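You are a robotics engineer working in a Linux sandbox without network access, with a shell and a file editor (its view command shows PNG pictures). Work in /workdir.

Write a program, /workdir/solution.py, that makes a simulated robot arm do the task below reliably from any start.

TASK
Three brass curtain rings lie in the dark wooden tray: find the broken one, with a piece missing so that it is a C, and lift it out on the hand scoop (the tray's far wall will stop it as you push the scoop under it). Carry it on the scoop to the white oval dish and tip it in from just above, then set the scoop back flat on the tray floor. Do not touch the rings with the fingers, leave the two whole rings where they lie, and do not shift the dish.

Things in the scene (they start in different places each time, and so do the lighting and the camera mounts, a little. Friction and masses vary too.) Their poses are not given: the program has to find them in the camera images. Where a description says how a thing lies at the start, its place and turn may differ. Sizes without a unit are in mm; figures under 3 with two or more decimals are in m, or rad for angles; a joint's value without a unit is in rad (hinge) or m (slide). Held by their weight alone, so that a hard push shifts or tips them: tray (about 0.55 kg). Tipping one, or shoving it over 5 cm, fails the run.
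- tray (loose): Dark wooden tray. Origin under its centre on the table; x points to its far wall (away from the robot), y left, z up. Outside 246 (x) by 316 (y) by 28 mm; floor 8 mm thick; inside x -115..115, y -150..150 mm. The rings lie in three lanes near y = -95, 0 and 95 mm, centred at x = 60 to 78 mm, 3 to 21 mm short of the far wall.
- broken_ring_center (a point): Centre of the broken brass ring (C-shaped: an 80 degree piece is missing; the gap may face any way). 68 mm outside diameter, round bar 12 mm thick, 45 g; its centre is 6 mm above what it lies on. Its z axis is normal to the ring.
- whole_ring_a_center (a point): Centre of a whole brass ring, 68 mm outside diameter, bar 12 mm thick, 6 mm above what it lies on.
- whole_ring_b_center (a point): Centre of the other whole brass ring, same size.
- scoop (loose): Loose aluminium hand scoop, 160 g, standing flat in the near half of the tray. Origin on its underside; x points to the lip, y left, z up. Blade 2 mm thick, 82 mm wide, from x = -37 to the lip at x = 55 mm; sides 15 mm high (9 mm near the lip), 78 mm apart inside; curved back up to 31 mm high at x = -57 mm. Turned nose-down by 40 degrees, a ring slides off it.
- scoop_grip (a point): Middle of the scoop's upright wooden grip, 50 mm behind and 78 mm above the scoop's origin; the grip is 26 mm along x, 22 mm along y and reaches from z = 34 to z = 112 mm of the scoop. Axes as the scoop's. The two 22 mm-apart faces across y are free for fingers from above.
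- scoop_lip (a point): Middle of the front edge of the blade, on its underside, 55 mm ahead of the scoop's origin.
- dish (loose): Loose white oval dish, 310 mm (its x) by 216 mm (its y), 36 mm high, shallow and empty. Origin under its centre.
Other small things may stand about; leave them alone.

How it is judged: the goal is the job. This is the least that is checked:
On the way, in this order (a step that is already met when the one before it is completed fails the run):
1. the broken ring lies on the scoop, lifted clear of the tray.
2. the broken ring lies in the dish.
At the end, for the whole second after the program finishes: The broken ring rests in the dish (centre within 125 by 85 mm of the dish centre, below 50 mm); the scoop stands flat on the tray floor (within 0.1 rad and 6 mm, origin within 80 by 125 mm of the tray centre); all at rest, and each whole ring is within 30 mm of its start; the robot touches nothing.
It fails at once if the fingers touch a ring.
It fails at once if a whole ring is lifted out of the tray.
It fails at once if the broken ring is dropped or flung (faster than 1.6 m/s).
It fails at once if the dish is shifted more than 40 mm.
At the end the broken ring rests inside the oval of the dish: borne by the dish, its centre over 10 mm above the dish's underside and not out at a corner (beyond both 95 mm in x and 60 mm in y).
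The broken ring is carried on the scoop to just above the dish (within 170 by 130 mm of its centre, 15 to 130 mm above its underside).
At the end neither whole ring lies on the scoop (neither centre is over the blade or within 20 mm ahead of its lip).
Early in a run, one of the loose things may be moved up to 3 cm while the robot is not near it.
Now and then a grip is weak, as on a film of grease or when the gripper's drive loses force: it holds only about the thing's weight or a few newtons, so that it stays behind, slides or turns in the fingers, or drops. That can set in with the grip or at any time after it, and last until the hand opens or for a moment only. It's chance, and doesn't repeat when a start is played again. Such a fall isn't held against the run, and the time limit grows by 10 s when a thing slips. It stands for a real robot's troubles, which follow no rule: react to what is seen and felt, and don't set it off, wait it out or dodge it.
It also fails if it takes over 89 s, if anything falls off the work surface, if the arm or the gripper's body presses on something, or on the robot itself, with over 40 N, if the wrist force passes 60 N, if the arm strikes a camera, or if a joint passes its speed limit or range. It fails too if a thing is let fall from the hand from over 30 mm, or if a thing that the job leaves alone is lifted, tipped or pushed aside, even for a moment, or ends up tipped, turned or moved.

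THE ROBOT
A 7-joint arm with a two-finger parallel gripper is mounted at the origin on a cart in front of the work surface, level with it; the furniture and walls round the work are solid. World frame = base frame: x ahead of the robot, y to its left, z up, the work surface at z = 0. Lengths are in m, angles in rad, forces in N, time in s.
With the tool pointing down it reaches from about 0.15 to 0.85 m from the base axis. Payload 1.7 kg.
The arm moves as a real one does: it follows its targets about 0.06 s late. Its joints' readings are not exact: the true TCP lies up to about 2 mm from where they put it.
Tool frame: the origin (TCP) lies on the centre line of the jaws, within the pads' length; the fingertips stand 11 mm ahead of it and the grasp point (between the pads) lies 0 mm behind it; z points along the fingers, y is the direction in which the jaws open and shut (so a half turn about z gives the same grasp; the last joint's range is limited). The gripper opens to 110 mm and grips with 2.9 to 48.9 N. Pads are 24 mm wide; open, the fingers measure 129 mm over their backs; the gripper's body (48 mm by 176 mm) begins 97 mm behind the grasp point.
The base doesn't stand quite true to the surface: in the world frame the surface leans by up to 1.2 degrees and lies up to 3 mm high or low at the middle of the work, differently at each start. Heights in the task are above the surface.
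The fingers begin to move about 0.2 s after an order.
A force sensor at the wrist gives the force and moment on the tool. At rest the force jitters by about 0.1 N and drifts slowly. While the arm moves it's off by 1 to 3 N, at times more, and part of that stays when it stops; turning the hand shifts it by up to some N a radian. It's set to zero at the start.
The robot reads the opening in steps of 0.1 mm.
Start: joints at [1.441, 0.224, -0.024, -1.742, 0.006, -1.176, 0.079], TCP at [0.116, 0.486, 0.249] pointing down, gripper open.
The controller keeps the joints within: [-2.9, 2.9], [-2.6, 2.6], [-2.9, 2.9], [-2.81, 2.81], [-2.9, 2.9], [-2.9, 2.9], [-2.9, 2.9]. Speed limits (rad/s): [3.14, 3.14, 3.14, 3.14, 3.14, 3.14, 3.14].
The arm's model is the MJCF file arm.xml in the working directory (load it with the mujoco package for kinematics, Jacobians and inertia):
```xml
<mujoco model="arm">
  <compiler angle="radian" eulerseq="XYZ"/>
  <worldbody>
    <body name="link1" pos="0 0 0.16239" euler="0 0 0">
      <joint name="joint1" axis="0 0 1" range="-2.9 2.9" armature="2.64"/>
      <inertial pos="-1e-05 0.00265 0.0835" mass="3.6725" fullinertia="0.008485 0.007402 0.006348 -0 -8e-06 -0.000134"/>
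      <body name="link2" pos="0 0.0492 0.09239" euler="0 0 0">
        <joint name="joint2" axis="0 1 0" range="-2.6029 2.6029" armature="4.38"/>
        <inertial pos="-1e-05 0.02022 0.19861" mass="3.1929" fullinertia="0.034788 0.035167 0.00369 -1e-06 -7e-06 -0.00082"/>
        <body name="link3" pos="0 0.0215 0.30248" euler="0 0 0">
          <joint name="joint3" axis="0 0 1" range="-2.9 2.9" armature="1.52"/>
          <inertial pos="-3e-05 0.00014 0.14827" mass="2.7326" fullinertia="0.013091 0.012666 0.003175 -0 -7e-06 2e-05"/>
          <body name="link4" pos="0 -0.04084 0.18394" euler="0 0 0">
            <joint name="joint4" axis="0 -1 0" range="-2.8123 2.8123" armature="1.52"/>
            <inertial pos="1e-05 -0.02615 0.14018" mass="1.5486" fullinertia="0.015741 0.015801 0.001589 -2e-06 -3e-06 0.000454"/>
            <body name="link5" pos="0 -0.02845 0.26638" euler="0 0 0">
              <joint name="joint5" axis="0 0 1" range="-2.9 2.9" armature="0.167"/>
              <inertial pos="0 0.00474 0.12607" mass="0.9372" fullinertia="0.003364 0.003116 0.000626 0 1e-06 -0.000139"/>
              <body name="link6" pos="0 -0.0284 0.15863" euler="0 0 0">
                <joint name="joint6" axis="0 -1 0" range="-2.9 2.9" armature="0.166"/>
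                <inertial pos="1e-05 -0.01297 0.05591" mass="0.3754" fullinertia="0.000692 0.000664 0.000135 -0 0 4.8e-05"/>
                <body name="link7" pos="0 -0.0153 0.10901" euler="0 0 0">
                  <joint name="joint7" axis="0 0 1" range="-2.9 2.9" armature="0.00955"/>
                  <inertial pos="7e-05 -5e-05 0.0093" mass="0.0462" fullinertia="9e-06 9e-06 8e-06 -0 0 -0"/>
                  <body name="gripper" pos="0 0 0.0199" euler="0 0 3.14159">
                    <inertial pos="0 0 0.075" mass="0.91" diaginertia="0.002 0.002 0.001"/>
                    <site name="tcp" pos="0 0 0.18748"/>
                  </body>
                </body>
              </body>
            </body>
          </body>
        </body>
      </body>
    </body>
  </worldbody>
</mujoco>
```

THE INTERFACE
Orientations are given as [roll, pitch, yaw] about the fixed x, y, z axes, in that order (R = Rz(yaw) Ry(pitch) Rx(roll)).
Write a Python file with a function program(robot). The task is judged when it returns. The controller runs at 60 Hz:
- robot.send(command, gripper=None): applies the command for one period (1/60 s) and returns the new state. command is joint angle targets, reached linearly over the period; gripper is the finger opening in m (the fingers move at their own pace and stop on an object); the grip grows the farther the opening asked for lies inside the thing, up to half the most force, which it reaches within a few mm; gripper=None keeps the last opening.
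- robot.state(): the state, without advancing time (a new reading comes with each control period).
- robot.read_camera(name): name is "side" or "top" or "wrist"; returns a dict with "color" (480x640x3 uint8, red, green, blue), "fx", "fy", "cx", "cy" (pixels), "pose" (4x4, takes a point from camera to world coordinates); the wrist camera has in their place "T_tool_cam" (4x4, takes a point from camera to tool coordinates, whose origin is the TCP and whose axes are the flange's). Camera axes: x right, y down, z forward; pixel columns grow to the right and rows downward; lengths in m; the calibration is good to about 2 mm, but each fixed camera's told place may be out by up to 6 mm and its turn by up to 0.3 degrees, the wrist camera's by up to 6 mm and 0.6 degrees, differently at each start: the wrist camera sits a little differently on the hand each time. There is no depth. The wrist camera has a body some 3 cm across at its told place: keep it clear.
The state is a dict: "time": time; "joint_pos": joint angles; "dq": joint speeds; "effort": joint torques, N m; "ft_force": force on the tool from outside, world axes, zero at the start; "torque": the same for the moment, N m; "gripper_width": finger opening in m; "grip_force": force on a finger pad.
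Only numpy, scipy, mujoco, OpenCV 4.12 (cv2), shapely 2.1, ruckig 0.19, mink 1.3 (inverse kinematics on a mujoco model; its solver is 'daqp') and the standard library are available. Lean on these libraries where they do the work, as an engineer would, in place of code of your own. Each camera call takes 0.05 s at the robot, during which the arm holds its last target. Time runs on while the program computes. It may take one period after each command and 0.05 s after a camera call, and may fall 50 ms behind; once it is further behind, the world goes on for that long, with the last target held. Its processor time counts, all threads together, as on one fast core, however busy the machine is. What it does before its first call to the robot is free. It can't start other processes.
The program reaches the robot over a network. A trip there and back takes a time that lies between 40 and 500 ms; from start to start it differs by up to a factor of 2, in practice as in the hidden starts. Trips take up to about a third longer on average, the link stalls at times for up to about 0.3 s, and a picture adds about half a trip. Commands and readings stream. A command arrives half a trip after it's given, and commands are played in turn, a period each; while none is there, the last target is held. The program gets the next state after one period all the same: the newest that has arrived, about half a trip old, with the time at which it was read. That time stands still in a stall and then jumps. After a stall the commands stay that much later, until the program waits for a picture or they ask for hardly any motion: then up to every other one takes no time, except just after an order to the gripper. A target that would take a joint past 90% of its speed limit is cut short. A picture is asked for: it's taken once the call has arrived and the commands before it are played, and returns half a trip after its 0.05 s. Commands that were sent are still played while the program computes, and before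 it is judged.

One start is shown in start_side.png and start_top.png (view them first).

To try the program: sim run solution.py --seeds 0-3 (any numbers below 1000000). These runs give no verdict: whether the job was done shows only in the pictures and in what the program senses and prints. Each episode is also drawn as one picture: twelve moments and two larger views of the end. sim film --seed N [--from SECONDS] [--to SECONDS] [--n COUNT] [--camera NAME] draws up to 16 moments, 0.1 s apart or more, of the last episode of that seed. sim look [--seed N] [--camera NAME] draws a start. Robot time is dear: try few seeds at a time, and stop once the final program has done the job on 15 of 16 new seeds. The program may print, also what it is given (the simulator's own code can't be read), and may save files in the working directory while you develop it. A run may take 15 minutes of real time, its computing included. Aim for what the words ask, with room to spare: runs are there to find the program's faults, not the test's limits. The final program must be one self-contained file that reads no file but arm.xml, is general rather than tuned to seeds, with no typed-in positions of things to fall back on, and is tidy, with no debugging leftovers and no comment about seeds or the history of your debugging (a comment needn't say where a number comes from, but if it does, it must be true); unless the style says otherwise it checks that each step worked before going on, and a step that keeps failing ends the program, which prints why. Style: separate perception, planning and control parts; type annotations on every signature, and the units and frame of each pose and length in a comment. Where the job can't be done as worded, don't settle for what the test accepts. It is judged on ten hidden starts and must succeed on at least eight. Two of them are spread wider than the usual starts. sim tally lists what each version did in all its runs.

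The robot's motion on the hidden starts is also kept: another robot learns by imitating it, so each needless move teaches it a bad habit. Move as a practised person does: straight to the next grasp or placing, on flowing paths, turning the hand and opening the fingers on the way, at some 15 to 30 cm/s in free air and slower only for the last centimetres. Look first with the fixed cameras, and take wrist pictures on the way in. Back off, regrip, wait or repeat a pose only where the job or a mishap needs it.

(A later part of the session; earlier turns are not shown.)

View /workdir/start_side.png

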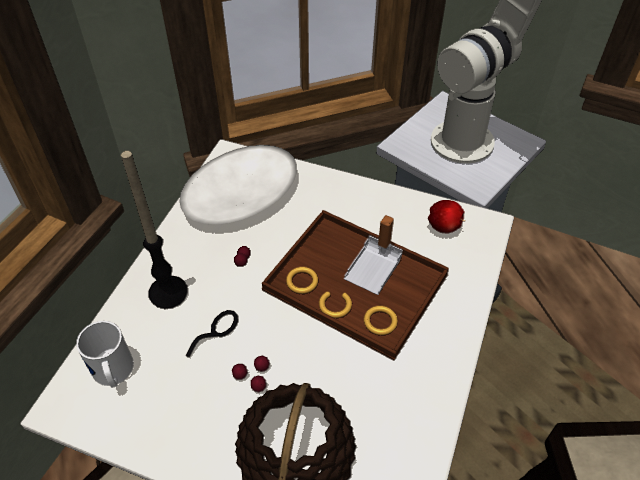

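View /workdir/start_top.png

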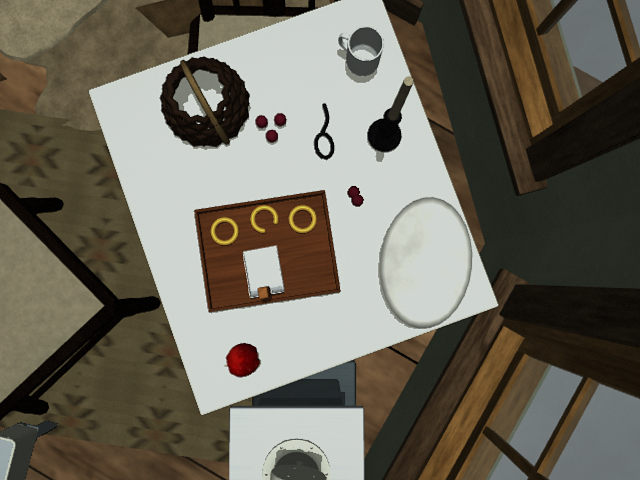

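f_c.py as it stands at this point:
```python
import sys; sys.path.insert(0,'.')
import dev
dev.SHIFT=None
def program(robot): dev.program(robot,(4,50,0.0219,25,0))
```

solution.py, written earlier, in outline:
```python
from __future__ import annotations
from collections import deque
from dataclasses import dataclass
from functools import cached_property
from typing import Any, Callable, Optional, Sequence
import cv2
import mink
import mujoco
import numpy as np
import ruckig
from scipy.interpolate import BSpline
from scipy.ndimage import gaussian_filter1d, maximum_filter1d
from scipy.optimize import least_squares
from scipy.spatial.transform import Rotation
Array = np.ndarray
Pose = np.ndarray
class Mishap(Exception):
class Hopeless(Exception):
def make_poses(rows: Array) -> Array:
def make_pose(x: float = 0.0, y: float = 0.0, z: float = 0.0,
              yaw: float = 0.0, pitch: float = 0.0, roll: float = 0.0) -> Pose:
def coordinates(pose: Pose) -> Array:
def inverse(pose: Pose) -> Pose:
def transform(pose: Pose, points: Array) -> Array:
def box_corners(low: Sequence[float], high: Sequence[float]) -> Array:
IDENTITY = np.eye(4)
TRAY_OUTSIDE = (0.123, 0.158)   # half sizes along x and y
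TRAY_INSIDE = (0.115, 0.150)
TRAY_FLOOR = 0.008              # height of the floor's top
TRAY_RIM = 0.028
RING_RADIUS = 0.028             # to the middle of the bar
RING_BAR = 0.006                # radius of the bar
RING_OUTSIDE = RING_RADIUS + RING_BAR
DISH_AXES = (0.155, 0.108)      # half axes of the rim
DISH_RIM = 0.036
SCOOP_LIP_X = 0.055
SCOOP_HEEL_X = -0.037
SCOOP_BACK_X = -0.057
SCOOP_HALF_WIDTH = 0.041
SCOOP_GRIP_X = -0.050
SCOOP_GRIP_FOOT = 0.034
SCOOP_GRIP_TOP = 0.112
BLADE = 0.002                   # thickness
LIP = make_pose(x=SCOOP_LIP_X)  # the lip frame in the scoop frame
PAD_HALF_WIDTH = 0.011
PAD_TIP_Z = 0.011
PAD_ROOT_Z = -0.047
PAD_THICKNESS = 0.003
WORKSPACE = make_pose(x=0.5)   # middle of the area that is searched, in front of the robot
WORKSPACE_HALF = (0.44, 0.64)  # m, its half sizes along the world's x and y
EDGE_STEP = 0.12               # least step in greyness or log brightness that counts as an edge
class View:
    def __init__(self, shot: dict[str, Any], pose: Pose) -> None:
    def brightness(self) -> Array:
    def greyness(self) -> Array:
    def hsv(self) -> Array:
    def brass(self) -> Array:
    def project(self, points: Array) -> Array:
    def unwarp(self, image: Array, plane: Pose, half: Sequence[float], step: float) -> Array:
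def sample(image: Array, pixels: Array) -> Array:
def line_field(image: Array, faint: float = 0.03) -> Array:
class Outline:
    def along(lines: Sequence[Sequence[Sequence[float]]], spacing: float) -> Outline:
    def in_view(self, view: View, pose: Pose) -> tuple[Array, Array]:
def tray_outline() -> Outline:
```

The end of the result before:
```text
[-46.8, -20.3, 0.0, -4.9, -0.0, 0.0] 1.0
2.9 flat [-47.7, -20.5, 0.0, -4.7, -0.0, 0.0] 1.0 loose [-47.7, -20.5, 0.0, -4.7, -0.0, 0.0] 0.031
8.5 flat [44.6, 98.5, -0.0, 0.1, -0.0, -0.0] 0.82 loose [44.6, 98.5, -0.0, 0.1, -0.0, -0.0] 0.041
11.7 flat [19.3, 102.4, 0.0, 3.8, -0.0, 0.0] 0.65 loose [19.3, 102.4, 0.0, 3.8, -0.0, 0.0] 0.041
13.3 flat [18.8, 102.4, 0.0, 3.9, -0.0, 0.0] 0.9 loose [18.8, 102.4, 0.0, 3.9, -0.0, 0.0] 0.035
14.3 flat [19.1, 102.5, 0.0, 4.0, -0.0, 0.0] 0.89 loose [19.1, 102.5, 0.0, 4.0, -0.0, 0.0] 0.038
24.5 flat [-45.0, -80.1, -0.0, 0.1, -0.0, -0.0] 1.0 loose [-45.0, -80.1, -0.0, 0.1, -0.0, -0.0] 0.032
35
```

```bash
cd /workdir && cat > t11.py <<'E'
import sys,pickle,numpy as np,mujoco,glob
import solution as N, v3 as O
m=mujoco.MjModel.from_xml_path('arm.xml');d=mujoco.MjData(m)
def fk(q):
    d.qpos[:]=q;mujoco.mj_kinematics(m,d);T=np.eye(4);T[:3,:3]=d.site_xmat[0].reshape(3,3);T[:3,3]=d.site_xpos[0];return T
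def c(p): return None if p is None else (N.coordinates(p)*[1000,1000,1000,57.3,57.3,57.3]).round(1)
n=0
for f in sorted(glob.glob('logs/*.pkl')):
    try: L,P=pickle.load(open(f,'rb'))
    except Exception as e: print(f,'skip');continue
    if not P or P[0][0]!='top': continue
    out=[]
    for S in (O,N):
        class R:
            i=0
            def read_camera(s,n): return P[s.i][1]
            def state(s): return P[s.i][2]
        r=R();e=S.Eyes(r,lambda:fk(r.state()['joint_pos']));o=[]
        v=e.fixed_view('top');e.find_tray(v);e.sort_rings(v);sc,su=e.flat_scoop(v,e.tray);o.append((0,c(S.inverse(e.floor)@sc)))
        for i,p in enumerate(P):
            if p[0]!='wrist' or p[2]['gripper_width']<.0235: continue
            r.i=i;v=e.wrist_view();e.update_tray(v);x=e.loose_scoop(v,e.floor)
            o.append((round(p[2]['time'],1),None if x is None else c(S.inverse(e.floor)@x)))
        out.append(o)
    for a,b in zip(*out):
        n+=1
        if (a[1] is None)!=(b[1] is None) or (a[1] is not None and np.abs(a[1]-b[1]).max()>0.5): print(f,a,b)
print(n)
E
python t11.py
```

```text
logs/r21387594.pkl (8.5, array([64.8, 99. , -1.5,  0.2,  3. ,  3. ])) (8.5, array([44.6, 98.5, -0. ,  0.1, -0. , -0. ]))
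logs/r21387594.pkl (11.7, None) (11.7, array([ 19.3, 102.4,   0. ,   3.8,  -0. ,   0. ]))
113
```

```bash
cd /workdir && sim run f_c.py --seeds 34 2>&1 | tail -30
```

```bash
cd /workdir && sim run solution.py --seeds 200-203 2>&1 | tail -40
```

```text
seed 34: ran (19.72 s, 0.45 s of it while the program computed)
  peaks (forces smoothed over 0.04 s; joint_speed as a share of its limit): {'wrist_N': 2.93, 'joint_speed': 0.37}
  printed:
      3.0 loose_scoop [-47.7, -20.5, 0.0, -4.7, -0.0, 0.0]
      3.0 find_broken_ring (True, False, False, [0.069, 0.099], [[0.069, 0.002], [0.074, -0.098]], [568.8, 140.6])
      5.5 held_scoop ([-0.0, -0.4, -0.2, -0.3, 0.2, -0.0], False)
    mishap: the grip gave way
      7.2 held_scoop ([1.3, 0.2, 0.8, 0.3, -0.8, 0.0], False)
      8.6 loose_scoop [44.5, 98.3, -0.0, 0.1, 0.0, -0.0]
      8.6 find_broken_ring (True, True, False, None, [[0.069, 0.002], [0.074, -0.098]], [567.7, 139.9])
      10.2 held_scoop ([-0.1, 0.1, 0.1, 0.0, -0.0, 0.1], False)
      15.8 held_scoop ([0.1, -0.2, -0.0, -0.1, 0.1, 0.0], False)
      18.3 loose_scoop [-45.4, -79.9, -0.0, 0.0, -0.0, -0.0]
      18.3 find_broken_ring (True, False, True, None, [[0.069, 0.002], [0.073, -0.098]], [568.1, 140.0])
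    done: the broken ring lies in the dish and the scoop is back in the tray
    logs/r21617081.pkl [0.2, 2.9, 4.2, 5.5, 7.2, 8.6, 10.2, 13.6, 15.8, 18.3] low [6.74] [6.88] 9
seed 34 drawn, picture: /workdir/pics/film_79_34.png
1 run
```

```text
seed 200: ran (18.62 s, 0.15 s of it while the program computed)
  peaks (forces smoothed over 0.04 s; joint_speed as a share of its limit): {'wrist_N': 3.02, 'joint_speed': 0.44}
  printed:
    done: the broken ring lies in the dish and the scoop is back in the tray
seed 201: ran (18.31 s, 0.14 s of it while the program computed)
  peaks (forces smoothed over 0.04 s; joint_speed as a share of its limit): {'wrist_N': 2.86, 'joint_speed': 0.42}
  printed:
    done: the broken ring lies in the dish and the scoop is back in the tray
seed 202: ran (16.7 s, 0.17 s of it while the program computed)
  peaks (forces smoothed over 0.04 s; joint_speed as a share of its limit): {'wrist_N': 3.22, 'joint_speed': 0.41}
  printed:
    done: the broken ring lies in the dish and the scoop is back in the tray
seed 203: ran (18.39 s, 0.13 s of it while the program computed)
  peaks (forces smoothed over 0.04 s; joint_speed as a share of its limit): {'wrist_N': 9.57, 'joint_speed': 0.4}
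  printed:
    mishap: the grip gave way
    done: the broken ring lies in the dish and the scoop is back in the tray
seed 200 drawn, picture: /workdir/pics/film_83_200.png
seed 201 drawn, picture: /workdir/pics/film_83_201.png
seed 202 drawn, picture: /workdir/pics/film_83_202.png
seed 203 drawn, picture: /workdir/pics/film_83_203.png
4 run
```

View /workdir/pics/film_83_203.png

```bash
cd /workdir && cat > ends.py <<'E'
import sys,glob,cv2,numpy as np
rows=[]
for s in sys.argv[1:]:
    f=sorted(glob.glob(f'pics/film_*_{s}.png'),key=lambda n:int(n.split('_')[1]))[-1];I=cv2.imread(f)
    a=np.vstack([I[0:225,0:300],I[450:675,900:1200]]);r=np.hstack([a,I[675:]]);cv2.putText(r,s,(310,440),0,1,(0,255,255),2);rows.append(r)
cv2.imwrite('pics/ends.png',np.vstack(rows))
E
python ends.py 200 201 202
```

View /workdir/pics/ends.png

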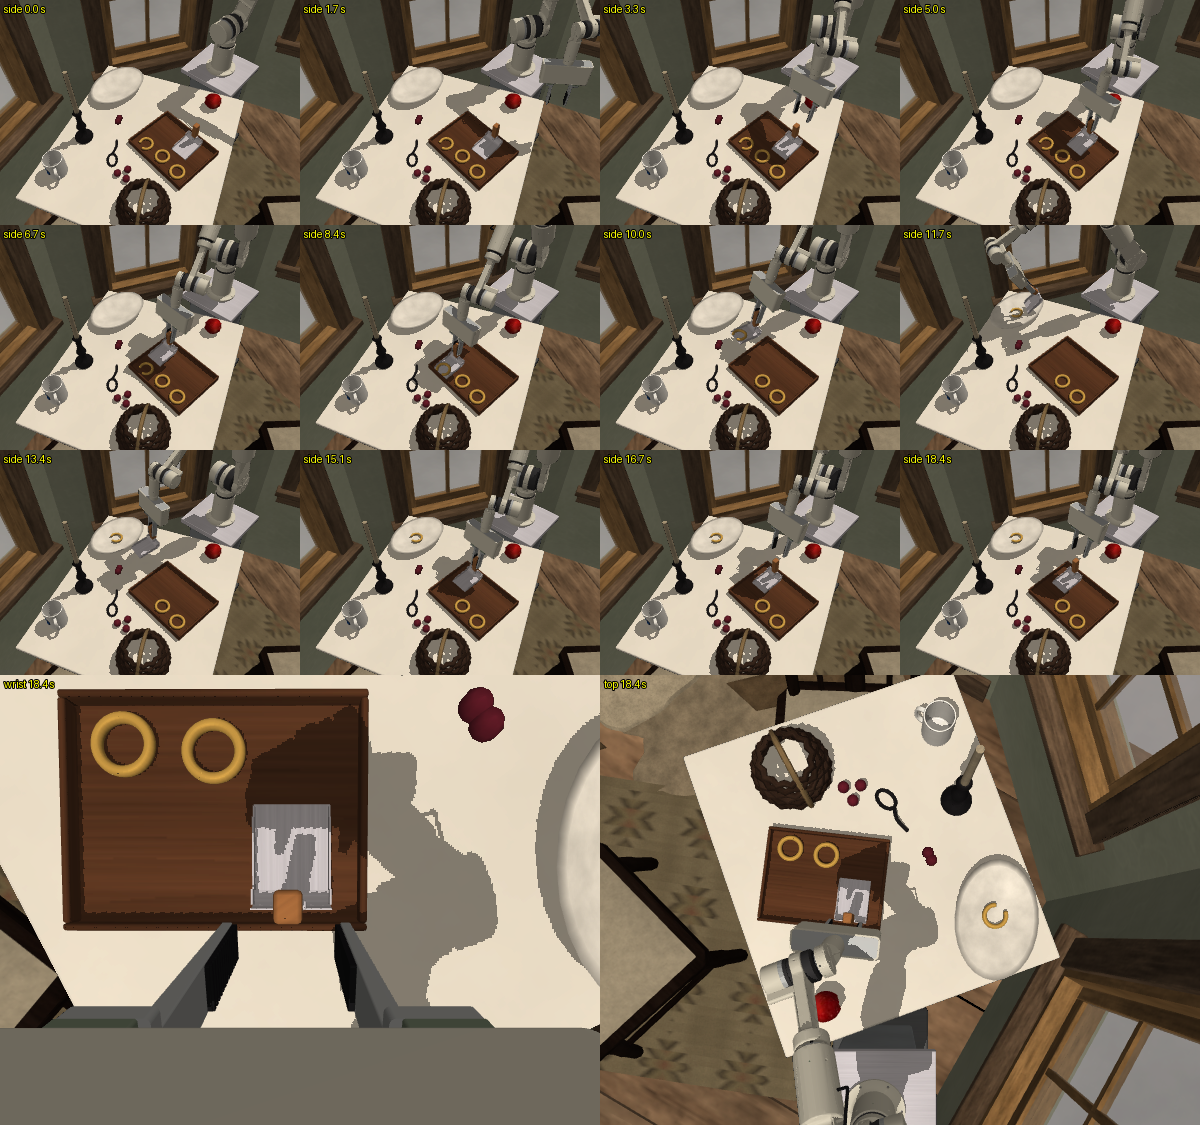

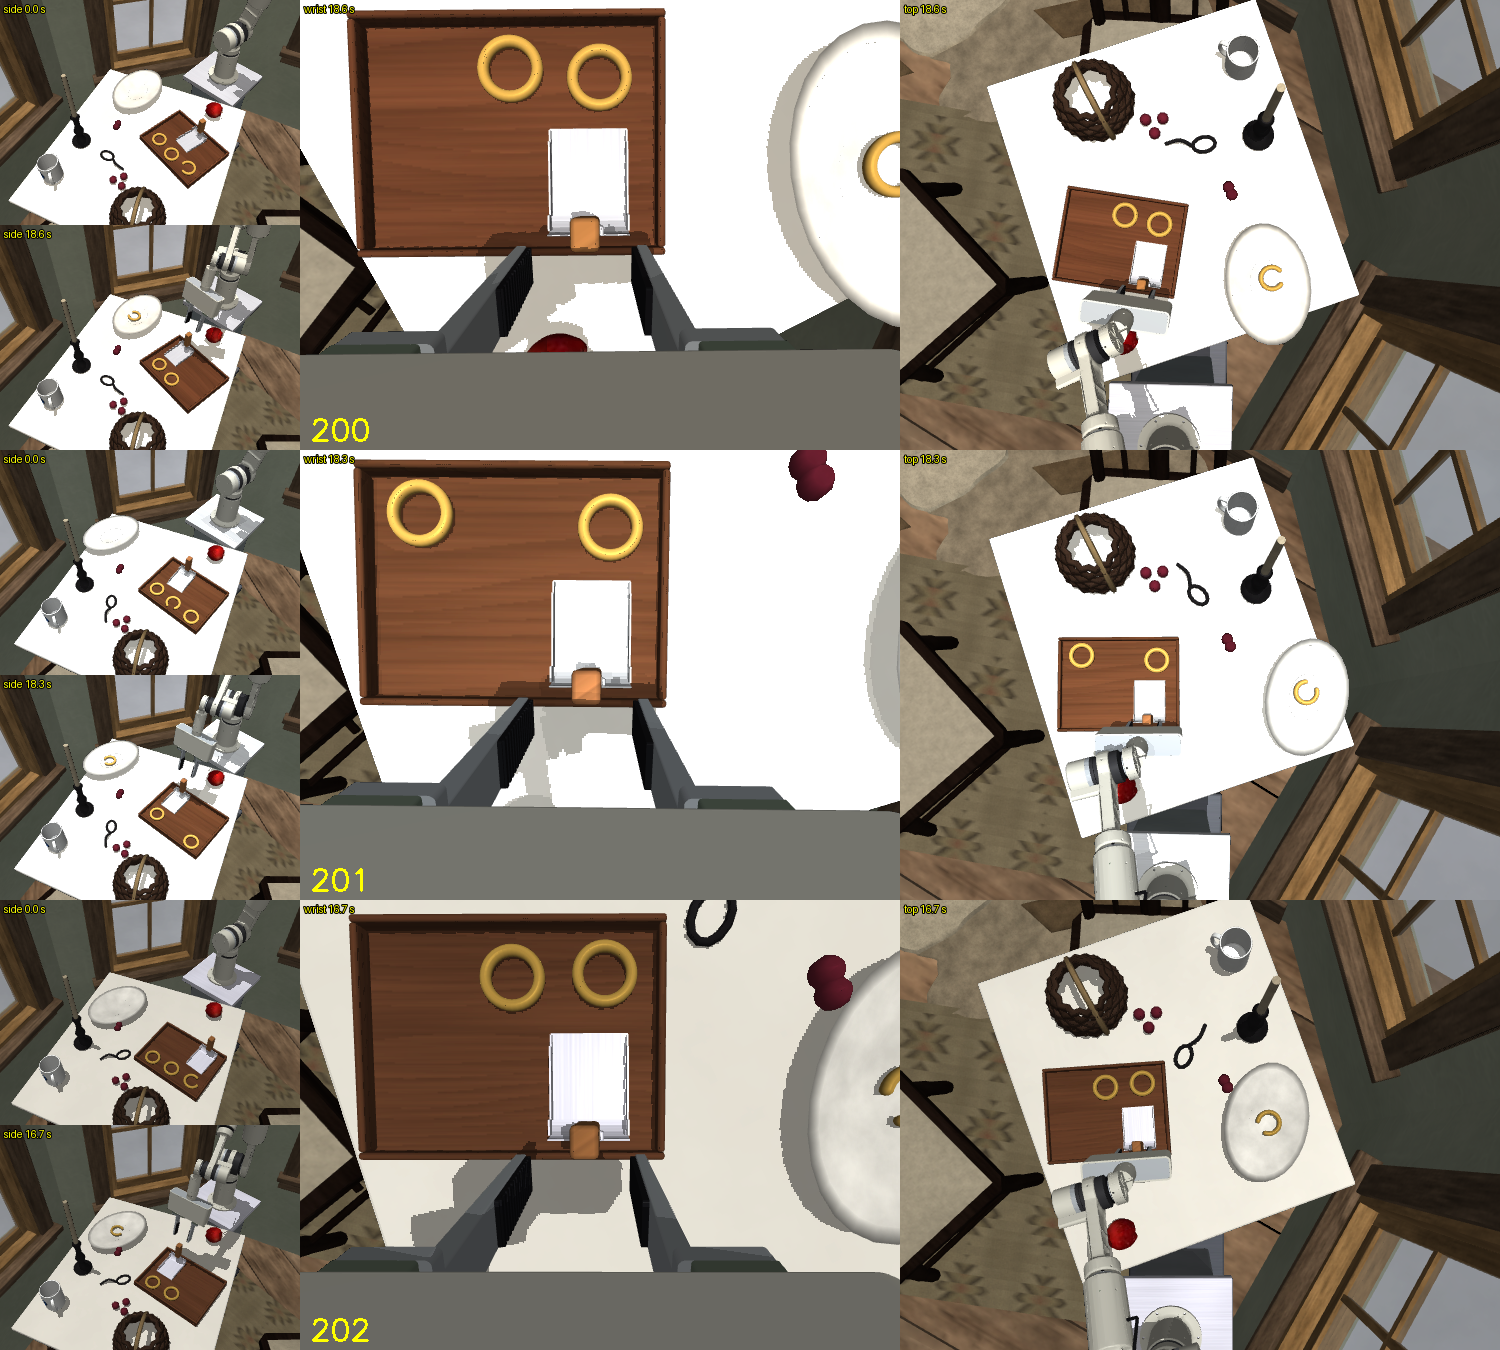

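```bash
cd /workdir && sim film --seed 203 --from 4.4 --to 8.9 --n 16 --camera wrist; sim tally | tail -3
```

```bash
cd /workdir && sim run solution.py --seeds 204-207 2>&1 | tail -40
```

```text
picture: /workdir/pics/part_0_203.png
version 20, f_c.py: 2 runs, on seeds 34; peak wrist force 4 N, highest fall 3 mm, largest shift of a thing to be left alone 0 mm
version 21, f_d.py: 1 runs, on seeds 35; peak wrist force 5 N, highest fall 58 mm, largest shift of a thing to be left alone 1 mm
version 22, solution.py as it stands: 4 runs, on seeds 200-203; peak wrist force 10 N, highest fall 4 mm, largest shift of a thing to be left alone 0 mm
```

```text
seed 204: ran (17.59 s, 0.15 s of it while the program computed)
  peaks (forces smoothed over 0.04 s; joint_speed as a share of its limit): {'wrist_N': 3.46, 'joint_speed': 0.41}
  printed:
    done: the broken ring lies in the dish and the scoop is back in the tray
seed 205: ran (16.92 s, 0.14 s of it while the program computed)
  peaks (forces smoothed over 0.04 s; joint_speed as a share of its limit): {'wrist_N': 2.8, 'joint_speed': 0.41}
  printed:
    done: the broken ring lies in the dish and the scoop is back in the tray
seed 206: ran (18.47 s, 0.14 s of it while the program computed)
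  peaks (forces smoothed over 0.04 s; joint_speed as a share of its limit): {'wrist_N': 3.43, 'joint_speed': 0.49}
  printed:
    done: the broken ring lies in the dish and the scoop is back in the tray
seed 207: ran (16.47 s, 0.15 s of it while the program computed)
  peaks (forces smoothed over 0.04 s; joint_speed as a share of its limit): {'wrist_N': 3.43, 'joint_speed': 0.36}
  printed:
    done: the broken ring lies in the dish and the scoop is back in the tray
seed 204 drawn, picture: /workdir/pics/film_87_204.png
seed 205 drawn, picture: /workdir/pics/film_87_205.png
seed 206 drawn, picture: /workdir/pics/film_87_206.png
seed 207 drawn, picture: /workdir/pics/film_87_207.png
4 run
```

View /workdir/pics/part_0_203.png

```bash
cd /workdir && python ends.py 204 205 206 207
```

View /workdir/pics/ends.png

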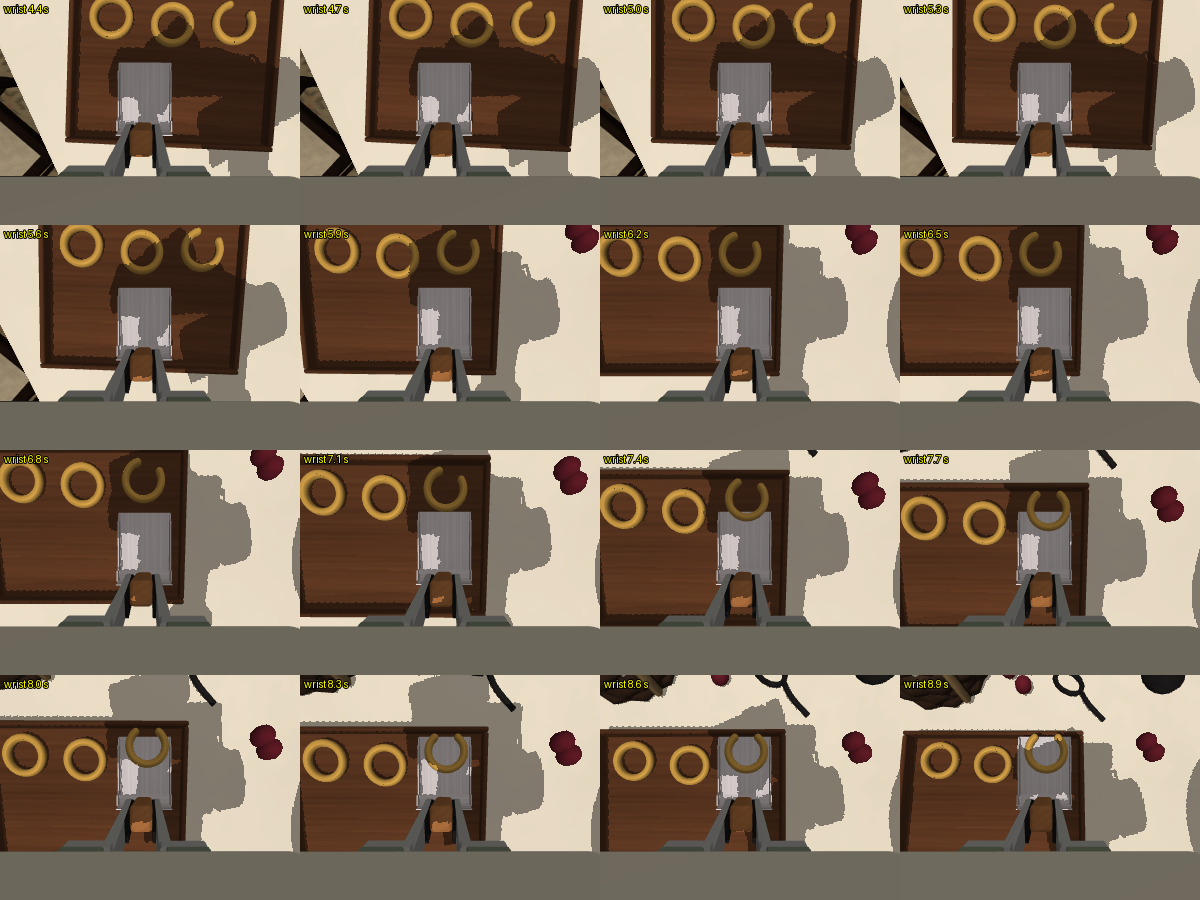

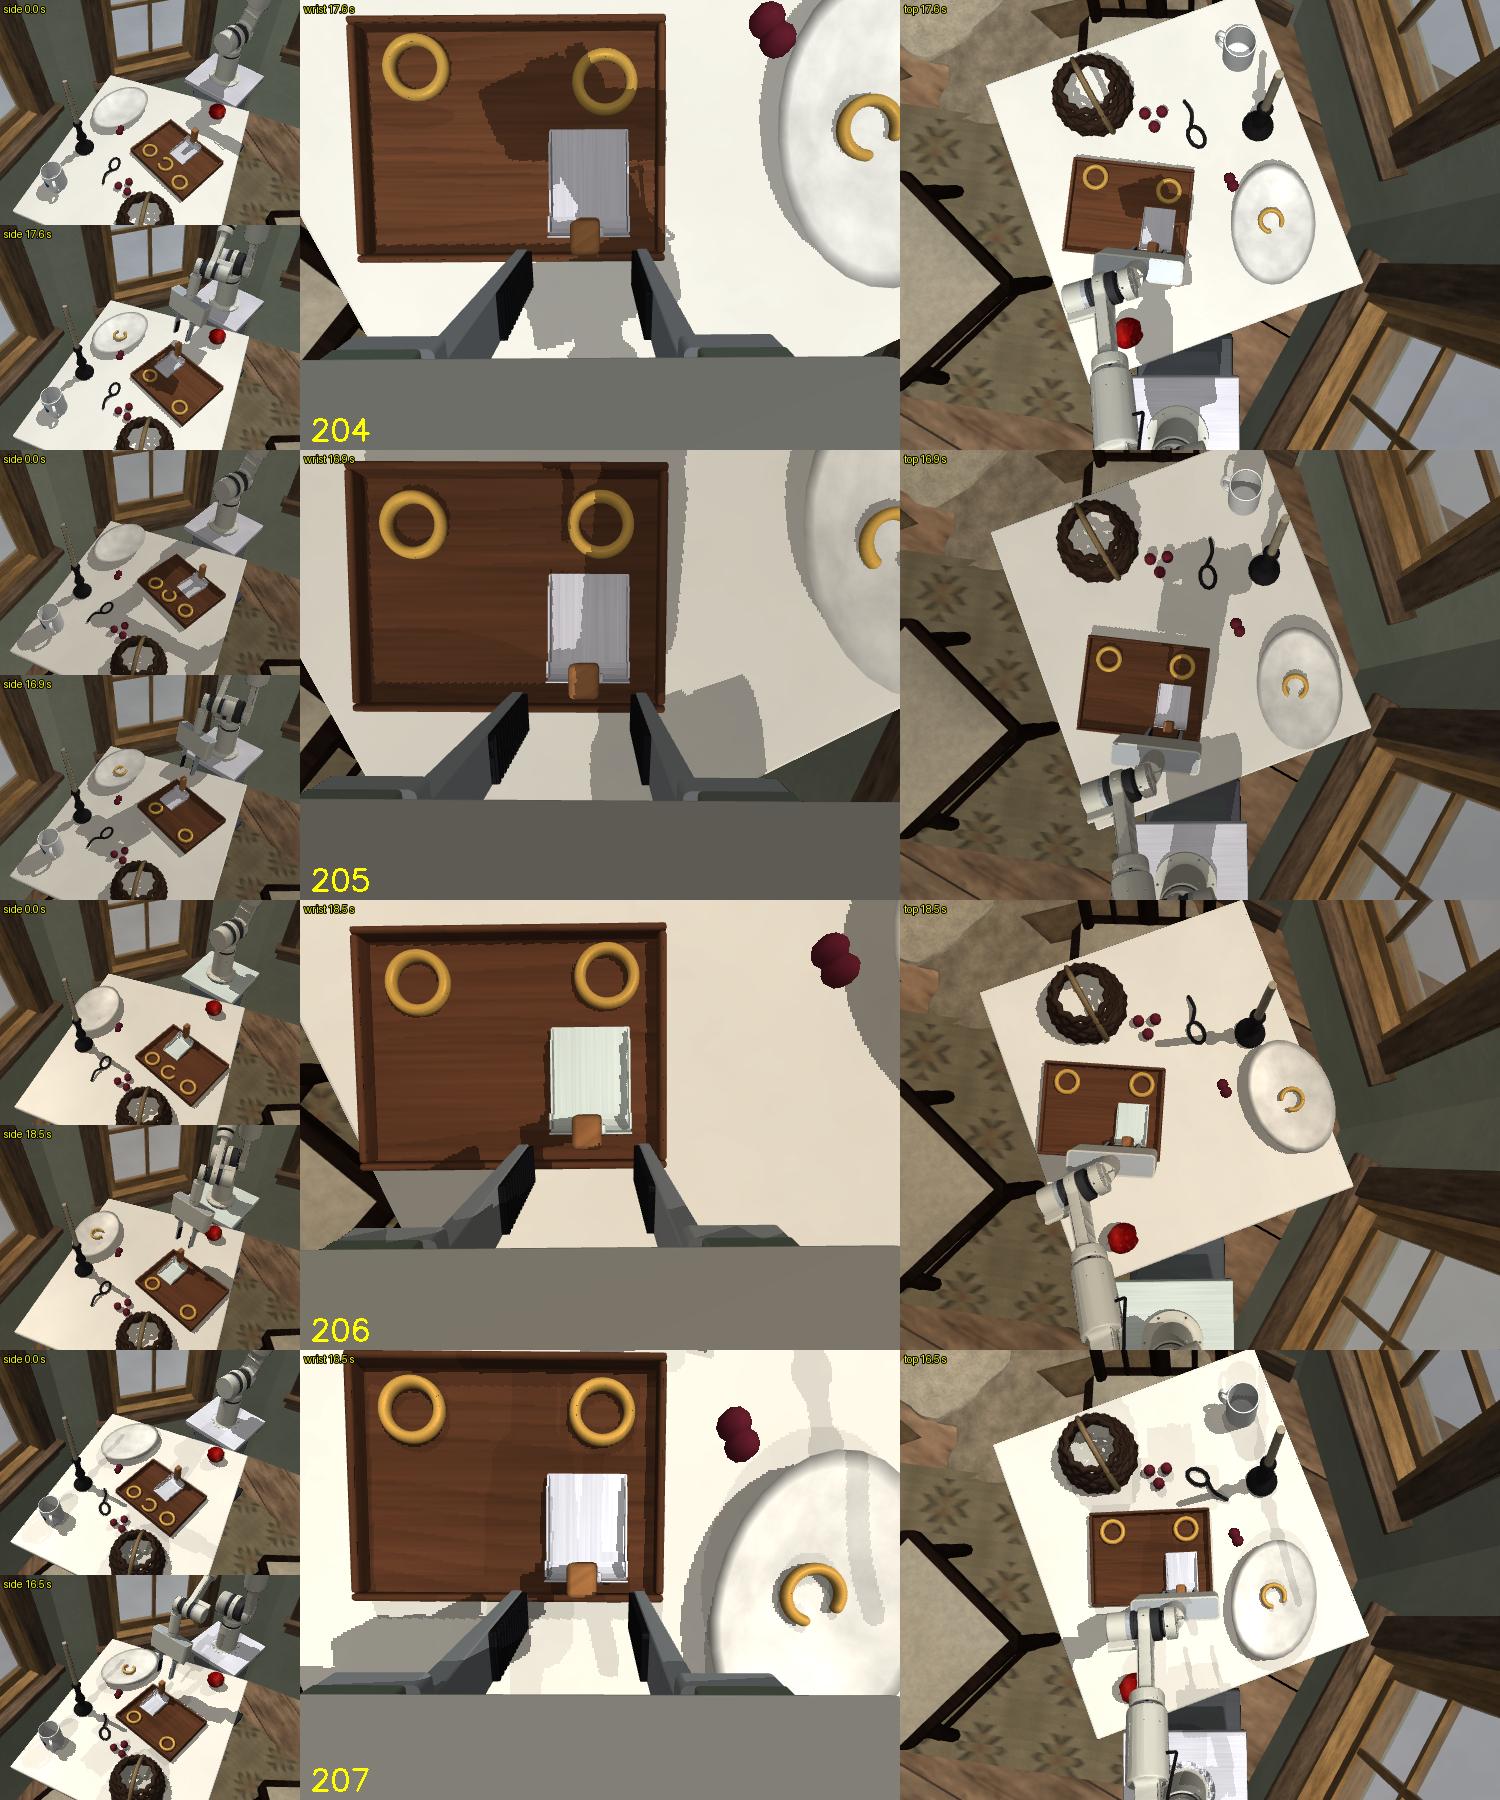

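```bash
cd /workdir && sim film --seed 206 --from 9.6 --to 14.1 --n 16 --camera top; sim tally | tail -1; python - <<'E'
import pickle,glob,numpy as np
for f in sorted(glob.glob('logs/*.pkl'))[-26:]:
    L,P=pickle.load(open(f,'rb'))
    i=next((k for k,l in enumerate(L) if l[1] is not None and abs(l[1]-0.0216)<1e-6),None)
    if i is None: continue
    g=[l[2]['grip_force'] for l in L[i:i+66]]
    print(f,np.round(g[::3]).astype(int),round(min(g),1))
E
```

```text
picture: /workdir/pics/part_1_206.png
version 22, solution.py as it stands: 8 runs, on seeds 200-207; peak wrist force 10 N, highest fall 4 mm, largest shift of a thing to be left alone 0 mm
logs/r19910367.pkl [24 24 24 24 24 13 12 12 14 15 15 15 15 15 15 15 15 15 15 15 15 15] 11.7
logs/r19954324.pkl [24 24 24 24 24 24 24 24 15 15 15 15 15 15 15 15 15 15 15 15 15 15] 14.6
logs/r19985297.pkl [24 24 24 24 24 24 24 24 15 15 15 15 15 15 15 15 15 15 15 15 15 15] 14.5
logs/r20014574.pkl [24 24 24 24 24 24 24 24 15 15 15 15 15 15 15 15 15 15 15 15 15 15] 14.6
logs/r20065475.pkl [24 24 24 24 24 24 24 24 16 16 16 16 16 16 16 16 16 16 16 16 16 16] 15.7
logs/r20254358.pkl [24 24 24 24 24 24 24 24 15 15 15 15 15 15 15 15 15 15 15 15 15 14] 13.8
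logs/r20258370.pkl [24 24 24 24 24 24 24 24 24 24 17 15 15 15 15 15 15 15 15 15 15 15] 15.4
logs/r20260759.pkl [24 24 24 24 24 24 24 24 24 17 15 15 15 15 15 15 15 15 15 15 15 15] 14.6
logs/r20267198.pkl [24 24 24 24 24 24 24 24 24 24 16 16 16 16 16 16 16 16 16 16 16 16] 15.8
logs/r20288620.pkl [24 24 24 24 24 24 24 24 16 15 15 15 15 15 15 15 15 15 15 15 15 15] 15.3
logs/r20289044.pkl [24 24 24 24 24 24 24 24 15 15 15 15 15 15 15 15 15 15 15 15 15 15] 14.5
logs/r20290042.pkl [24 24 24 24 24 24 24 24 16 15 15 15 15 15 15 15 15 15 15 15 15 15] 15.2
logs/r20299700.pkl [24 24 24 24 24 24 24 24 24 24 24 24 15 15 15 15 15 15 15 15 15 15] 15.2
logs/r20427090.pkl [24 24 24 24  9  6  6  6 15 15 15 15 15 15 15 15 15 15 15 15 15 15] 5.6
logs/r20458348.pkl [24 24 24 24 24 24 24 24 24 24 19 18 18 18 18 18 18 18 18 18 18 18] 18.3
logs/r20511794.pkl [24 24 24 24 24 24 24 24 18 15 15 15 15 15 15 15 15 15 15 15 15 15] 15.0
logs/r20549232.pkl [24 24 24 24 24 24 24 20 15 15 15 15 15 15 15 15 15 15 15 15 15 15] 15.0
logs/r20981261.pkl [24 24 24 24 24 24 24 24 15 15 15 15 15 15 15 15 15 15 15 15 15 15] 15.0
logs/r21017483.pkl [24 24 24 24 24 24 24 24 24 17 15 15 15 15 15 15 15 15 15 15 15 15] 15.2
logs/r21058164.pkl [24 24 24 24 24 24 24 24 15 15 15 15 15 15 15 15 15 15 15 15 15 15] 14.7
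logs/r21112179.pkl [24 24 24 24 24 24 24 24 24 24 19 18 18 18 18 18 18 18 18 18 18 18] 18.3
logs/r21295827.pkl [24 24 24 24 24 24 24 24 15 15 15 15 15 15 15 15 15 15 15 15 15 15] 15.0
logs/r21337237.pkl [24 24 24 24 24 24 24 20 15 15 15 15 15 15 15 15 15 15 15 15 15 15] 14.5
logs/r21387594.pkl [24 24 24 24 24 24 24 24 16 15 15 15 15 15 15 15 15 15 15 15 15 15] 15.0
logs/r21430237.pkl [24 24 24 24 24 24 24 24 24 17 15 15 15 15 15 15 15 15 15 15 15 15] 14.2
logs/r21617081.pkl [24 24 24 24 24 24 24 24 16 15 15 15 15 15 15 15 15 15 15 15 15 15] 15.0
```

View /workdir/pics/part_1_206.png

```bash
cd /workdir && sim film --seed 206 --from 10.4 --to 13.4 --n 12 --camera side
```

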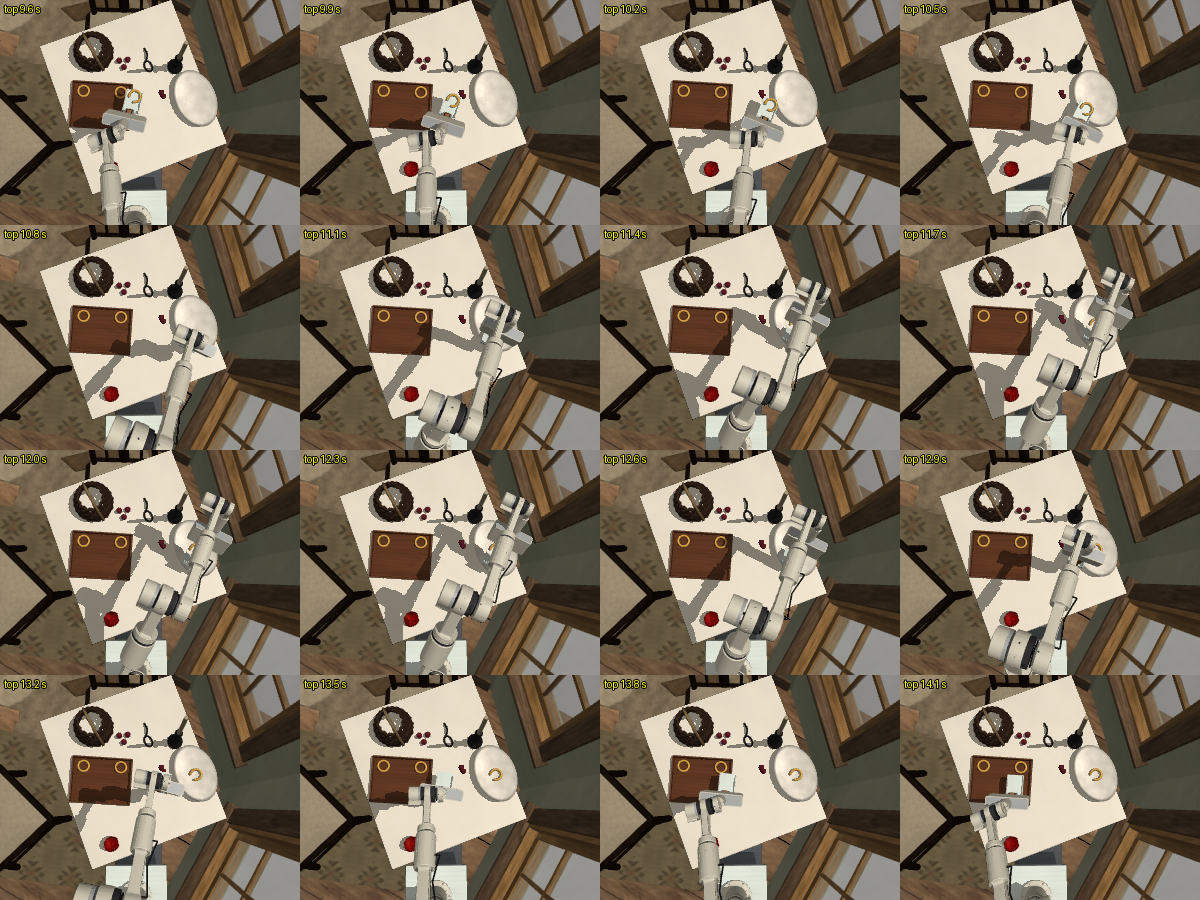

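```text
picture: /workdir/pics/part_2_206.png
```

View /workdir/pics/part_2_206.png

```bash
cd /workdir && ls data | head -80; cat sweep.py; cat t8.py
```

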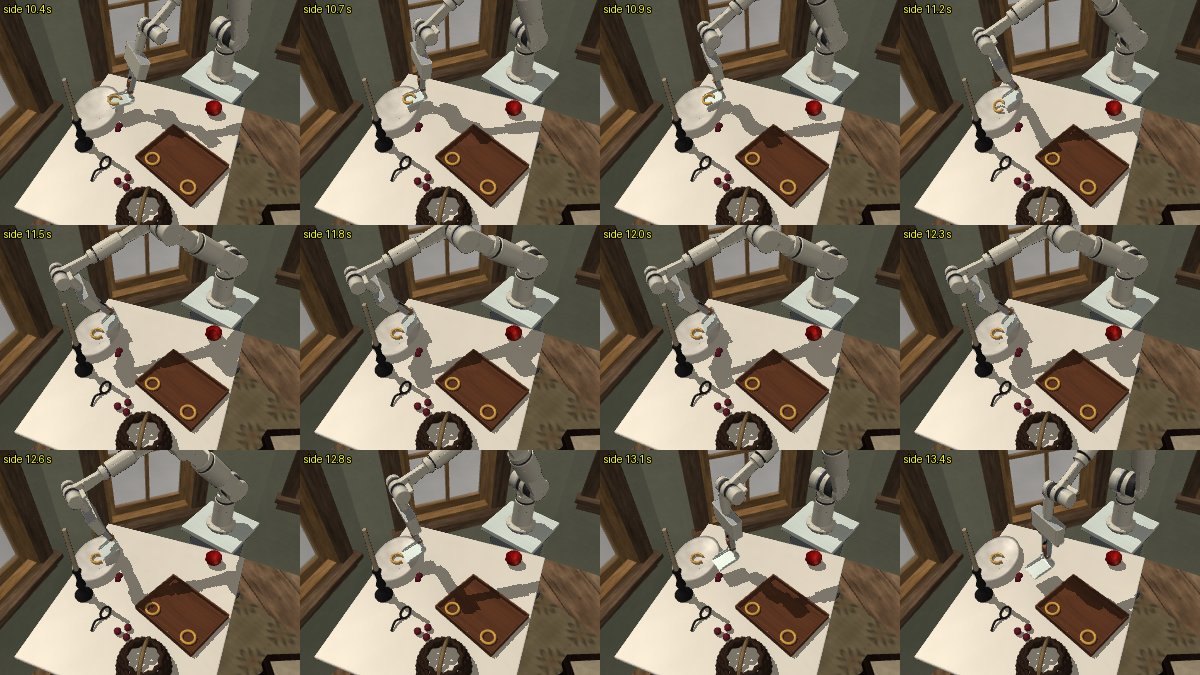

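```text
p1799218505199080026.pkl
p1799218505324606088.pkl
p1799218505481371159.pkl
p1799218505876492285.pkl
p1799218511890444897.pkl
p1799218512430504805.pkl
p1799218513234477567.pkl
p1799218514326912552.pkl
p1799218519064202999.pkl
p1799218520149103635.pkl
p1799218520192646382.pkl
p1799218520588090379.pkl
s1799220666518611701.pkl
s1799220666562638538.pkl
s1799220666638612674.pkl
s1799220666732773988.pkl
s1799220671022494563.pkl
s1799220671725933491.pkl
s1799220671888008421.pkl
s1799220672049202021.pkl
s1799220675651233557.pkl
s1799220676621526589.pkl
s1799220676676258606.pkl
s1799220676792102709.pkl
s1799220680049267465.pkl
s1799220681408022874.pkl
s1799220681489480099.pkl
s1799220681704730196.pkl
s1799220685063024996.pkl
s1799220686048384597.pkl
s1799220686382581207.pkl
s1799220686753452675.pkl
s1799220690110393215.pkl
s1799220690953899635.pkl
s1799220691660568023.pkl
s1799220691749310537.pkl
s1799220694841926233.pkl
s1799220696085443189.pkl
s1799220696739111600.pkl
s1799220696785371477.pkl
s1799220699351721784.pkl
s1799220700528696924.pkl
import sys; sys.path.insert(0,'.')
from dev import solution as S
import numpy as np,pickle,time
def program(robot):
    sh=robot.read_camera('top');pickle.dump(sh,open(f'data/s{time.time_ns()}.pkl','wb'))
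# offline: reach / joint speed / clearance over a wide spread of layouts, ideal robot
import itertools,numpy as np,solution as S
from solution import *
Q0=np.array([1.441,0.224,-0.024,-1.742,0.006,-1.176,0.079])
class R:
    def __init__(s): s.q=Q0.copy();s.L=[]
    def state(s): return dict(joint_pos=s.q,ft_force=np.zeros(3),grip_force=15.,gripper_width=.022)
    def send(s,q,g=None): s.q=q.copy();s.L.append(s.q);return s.state()
rng=np.random.default_rng(0);np.set_printoptions(precision=2,suppress=True,linewidth=200);out=[]
for i in range(120):
    tray=make_pose(rng.uniform(.43,.68),rng.uniform(0,.22),0,rng.uniform(-.35,.35));fl=tray@make_pose(z=.008)
    dish=make_pose(rng.uniform(.36,.68),rng.uniform(-.42,-.13));sc=fl@make_pose(-.047,rng.uniform(-.095,.095),yaw=rng.uniform(-.2,.2))
    rings=np.c_[rng.uniform(.06,.078,3),rng.permutation([-.095,0,.095])]
    r=R();a=Arm(r);H=inverse(GRASP);lip=lambda:a.target()@H@LIP;err=[0]
    st=a.step
    def step(t,o=None):
        s=st(t,o);err[0]=max(err[0],np.linalg.norm(a.target()[:3,3]-t[:3,3]));return s
    a.step=step
    try:
        a.follow(plan_approach(sc));a.follow(plan_reach(a.target(),sc));h=choose_heading(fl,rings[0],rings[1:]);ln=Lane.towards(h,fl,rings[0],rings[1:])
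        m=plan_line_up(ln,lip());n=len(m.poses);a.follow(m,H@LIP);a.follow(plan_push(ln,lip()),H@LIP);a.follow(plan_lift(lip()),H@LIP);a.follow(plan_delivery(lip(),dish),H@LIP)
        p=choose_resting_place(fl,lip(),rings[1:]);a.follow(plan_return(a.target(),p,.065));a.follow(plan_set_down(a.target(),H,p));e=''
    except Mishap as x: e=str(x)
    q=np.array(r.L);v=np.abs(np.diff(q,axis=0)).max()*60
    out.append((v,err[0]*1000,q[:,3].min(),q[:,3].max(),q[:,5].max(),h,n))
    if e or v>2 or err[0]>.002 or h or n!=2: print(coordinates(tray)[[0,1,3]],dish[:2,3],np.array(out[-1]),e)
print(np.min(out,0),np.max(out,0))
```

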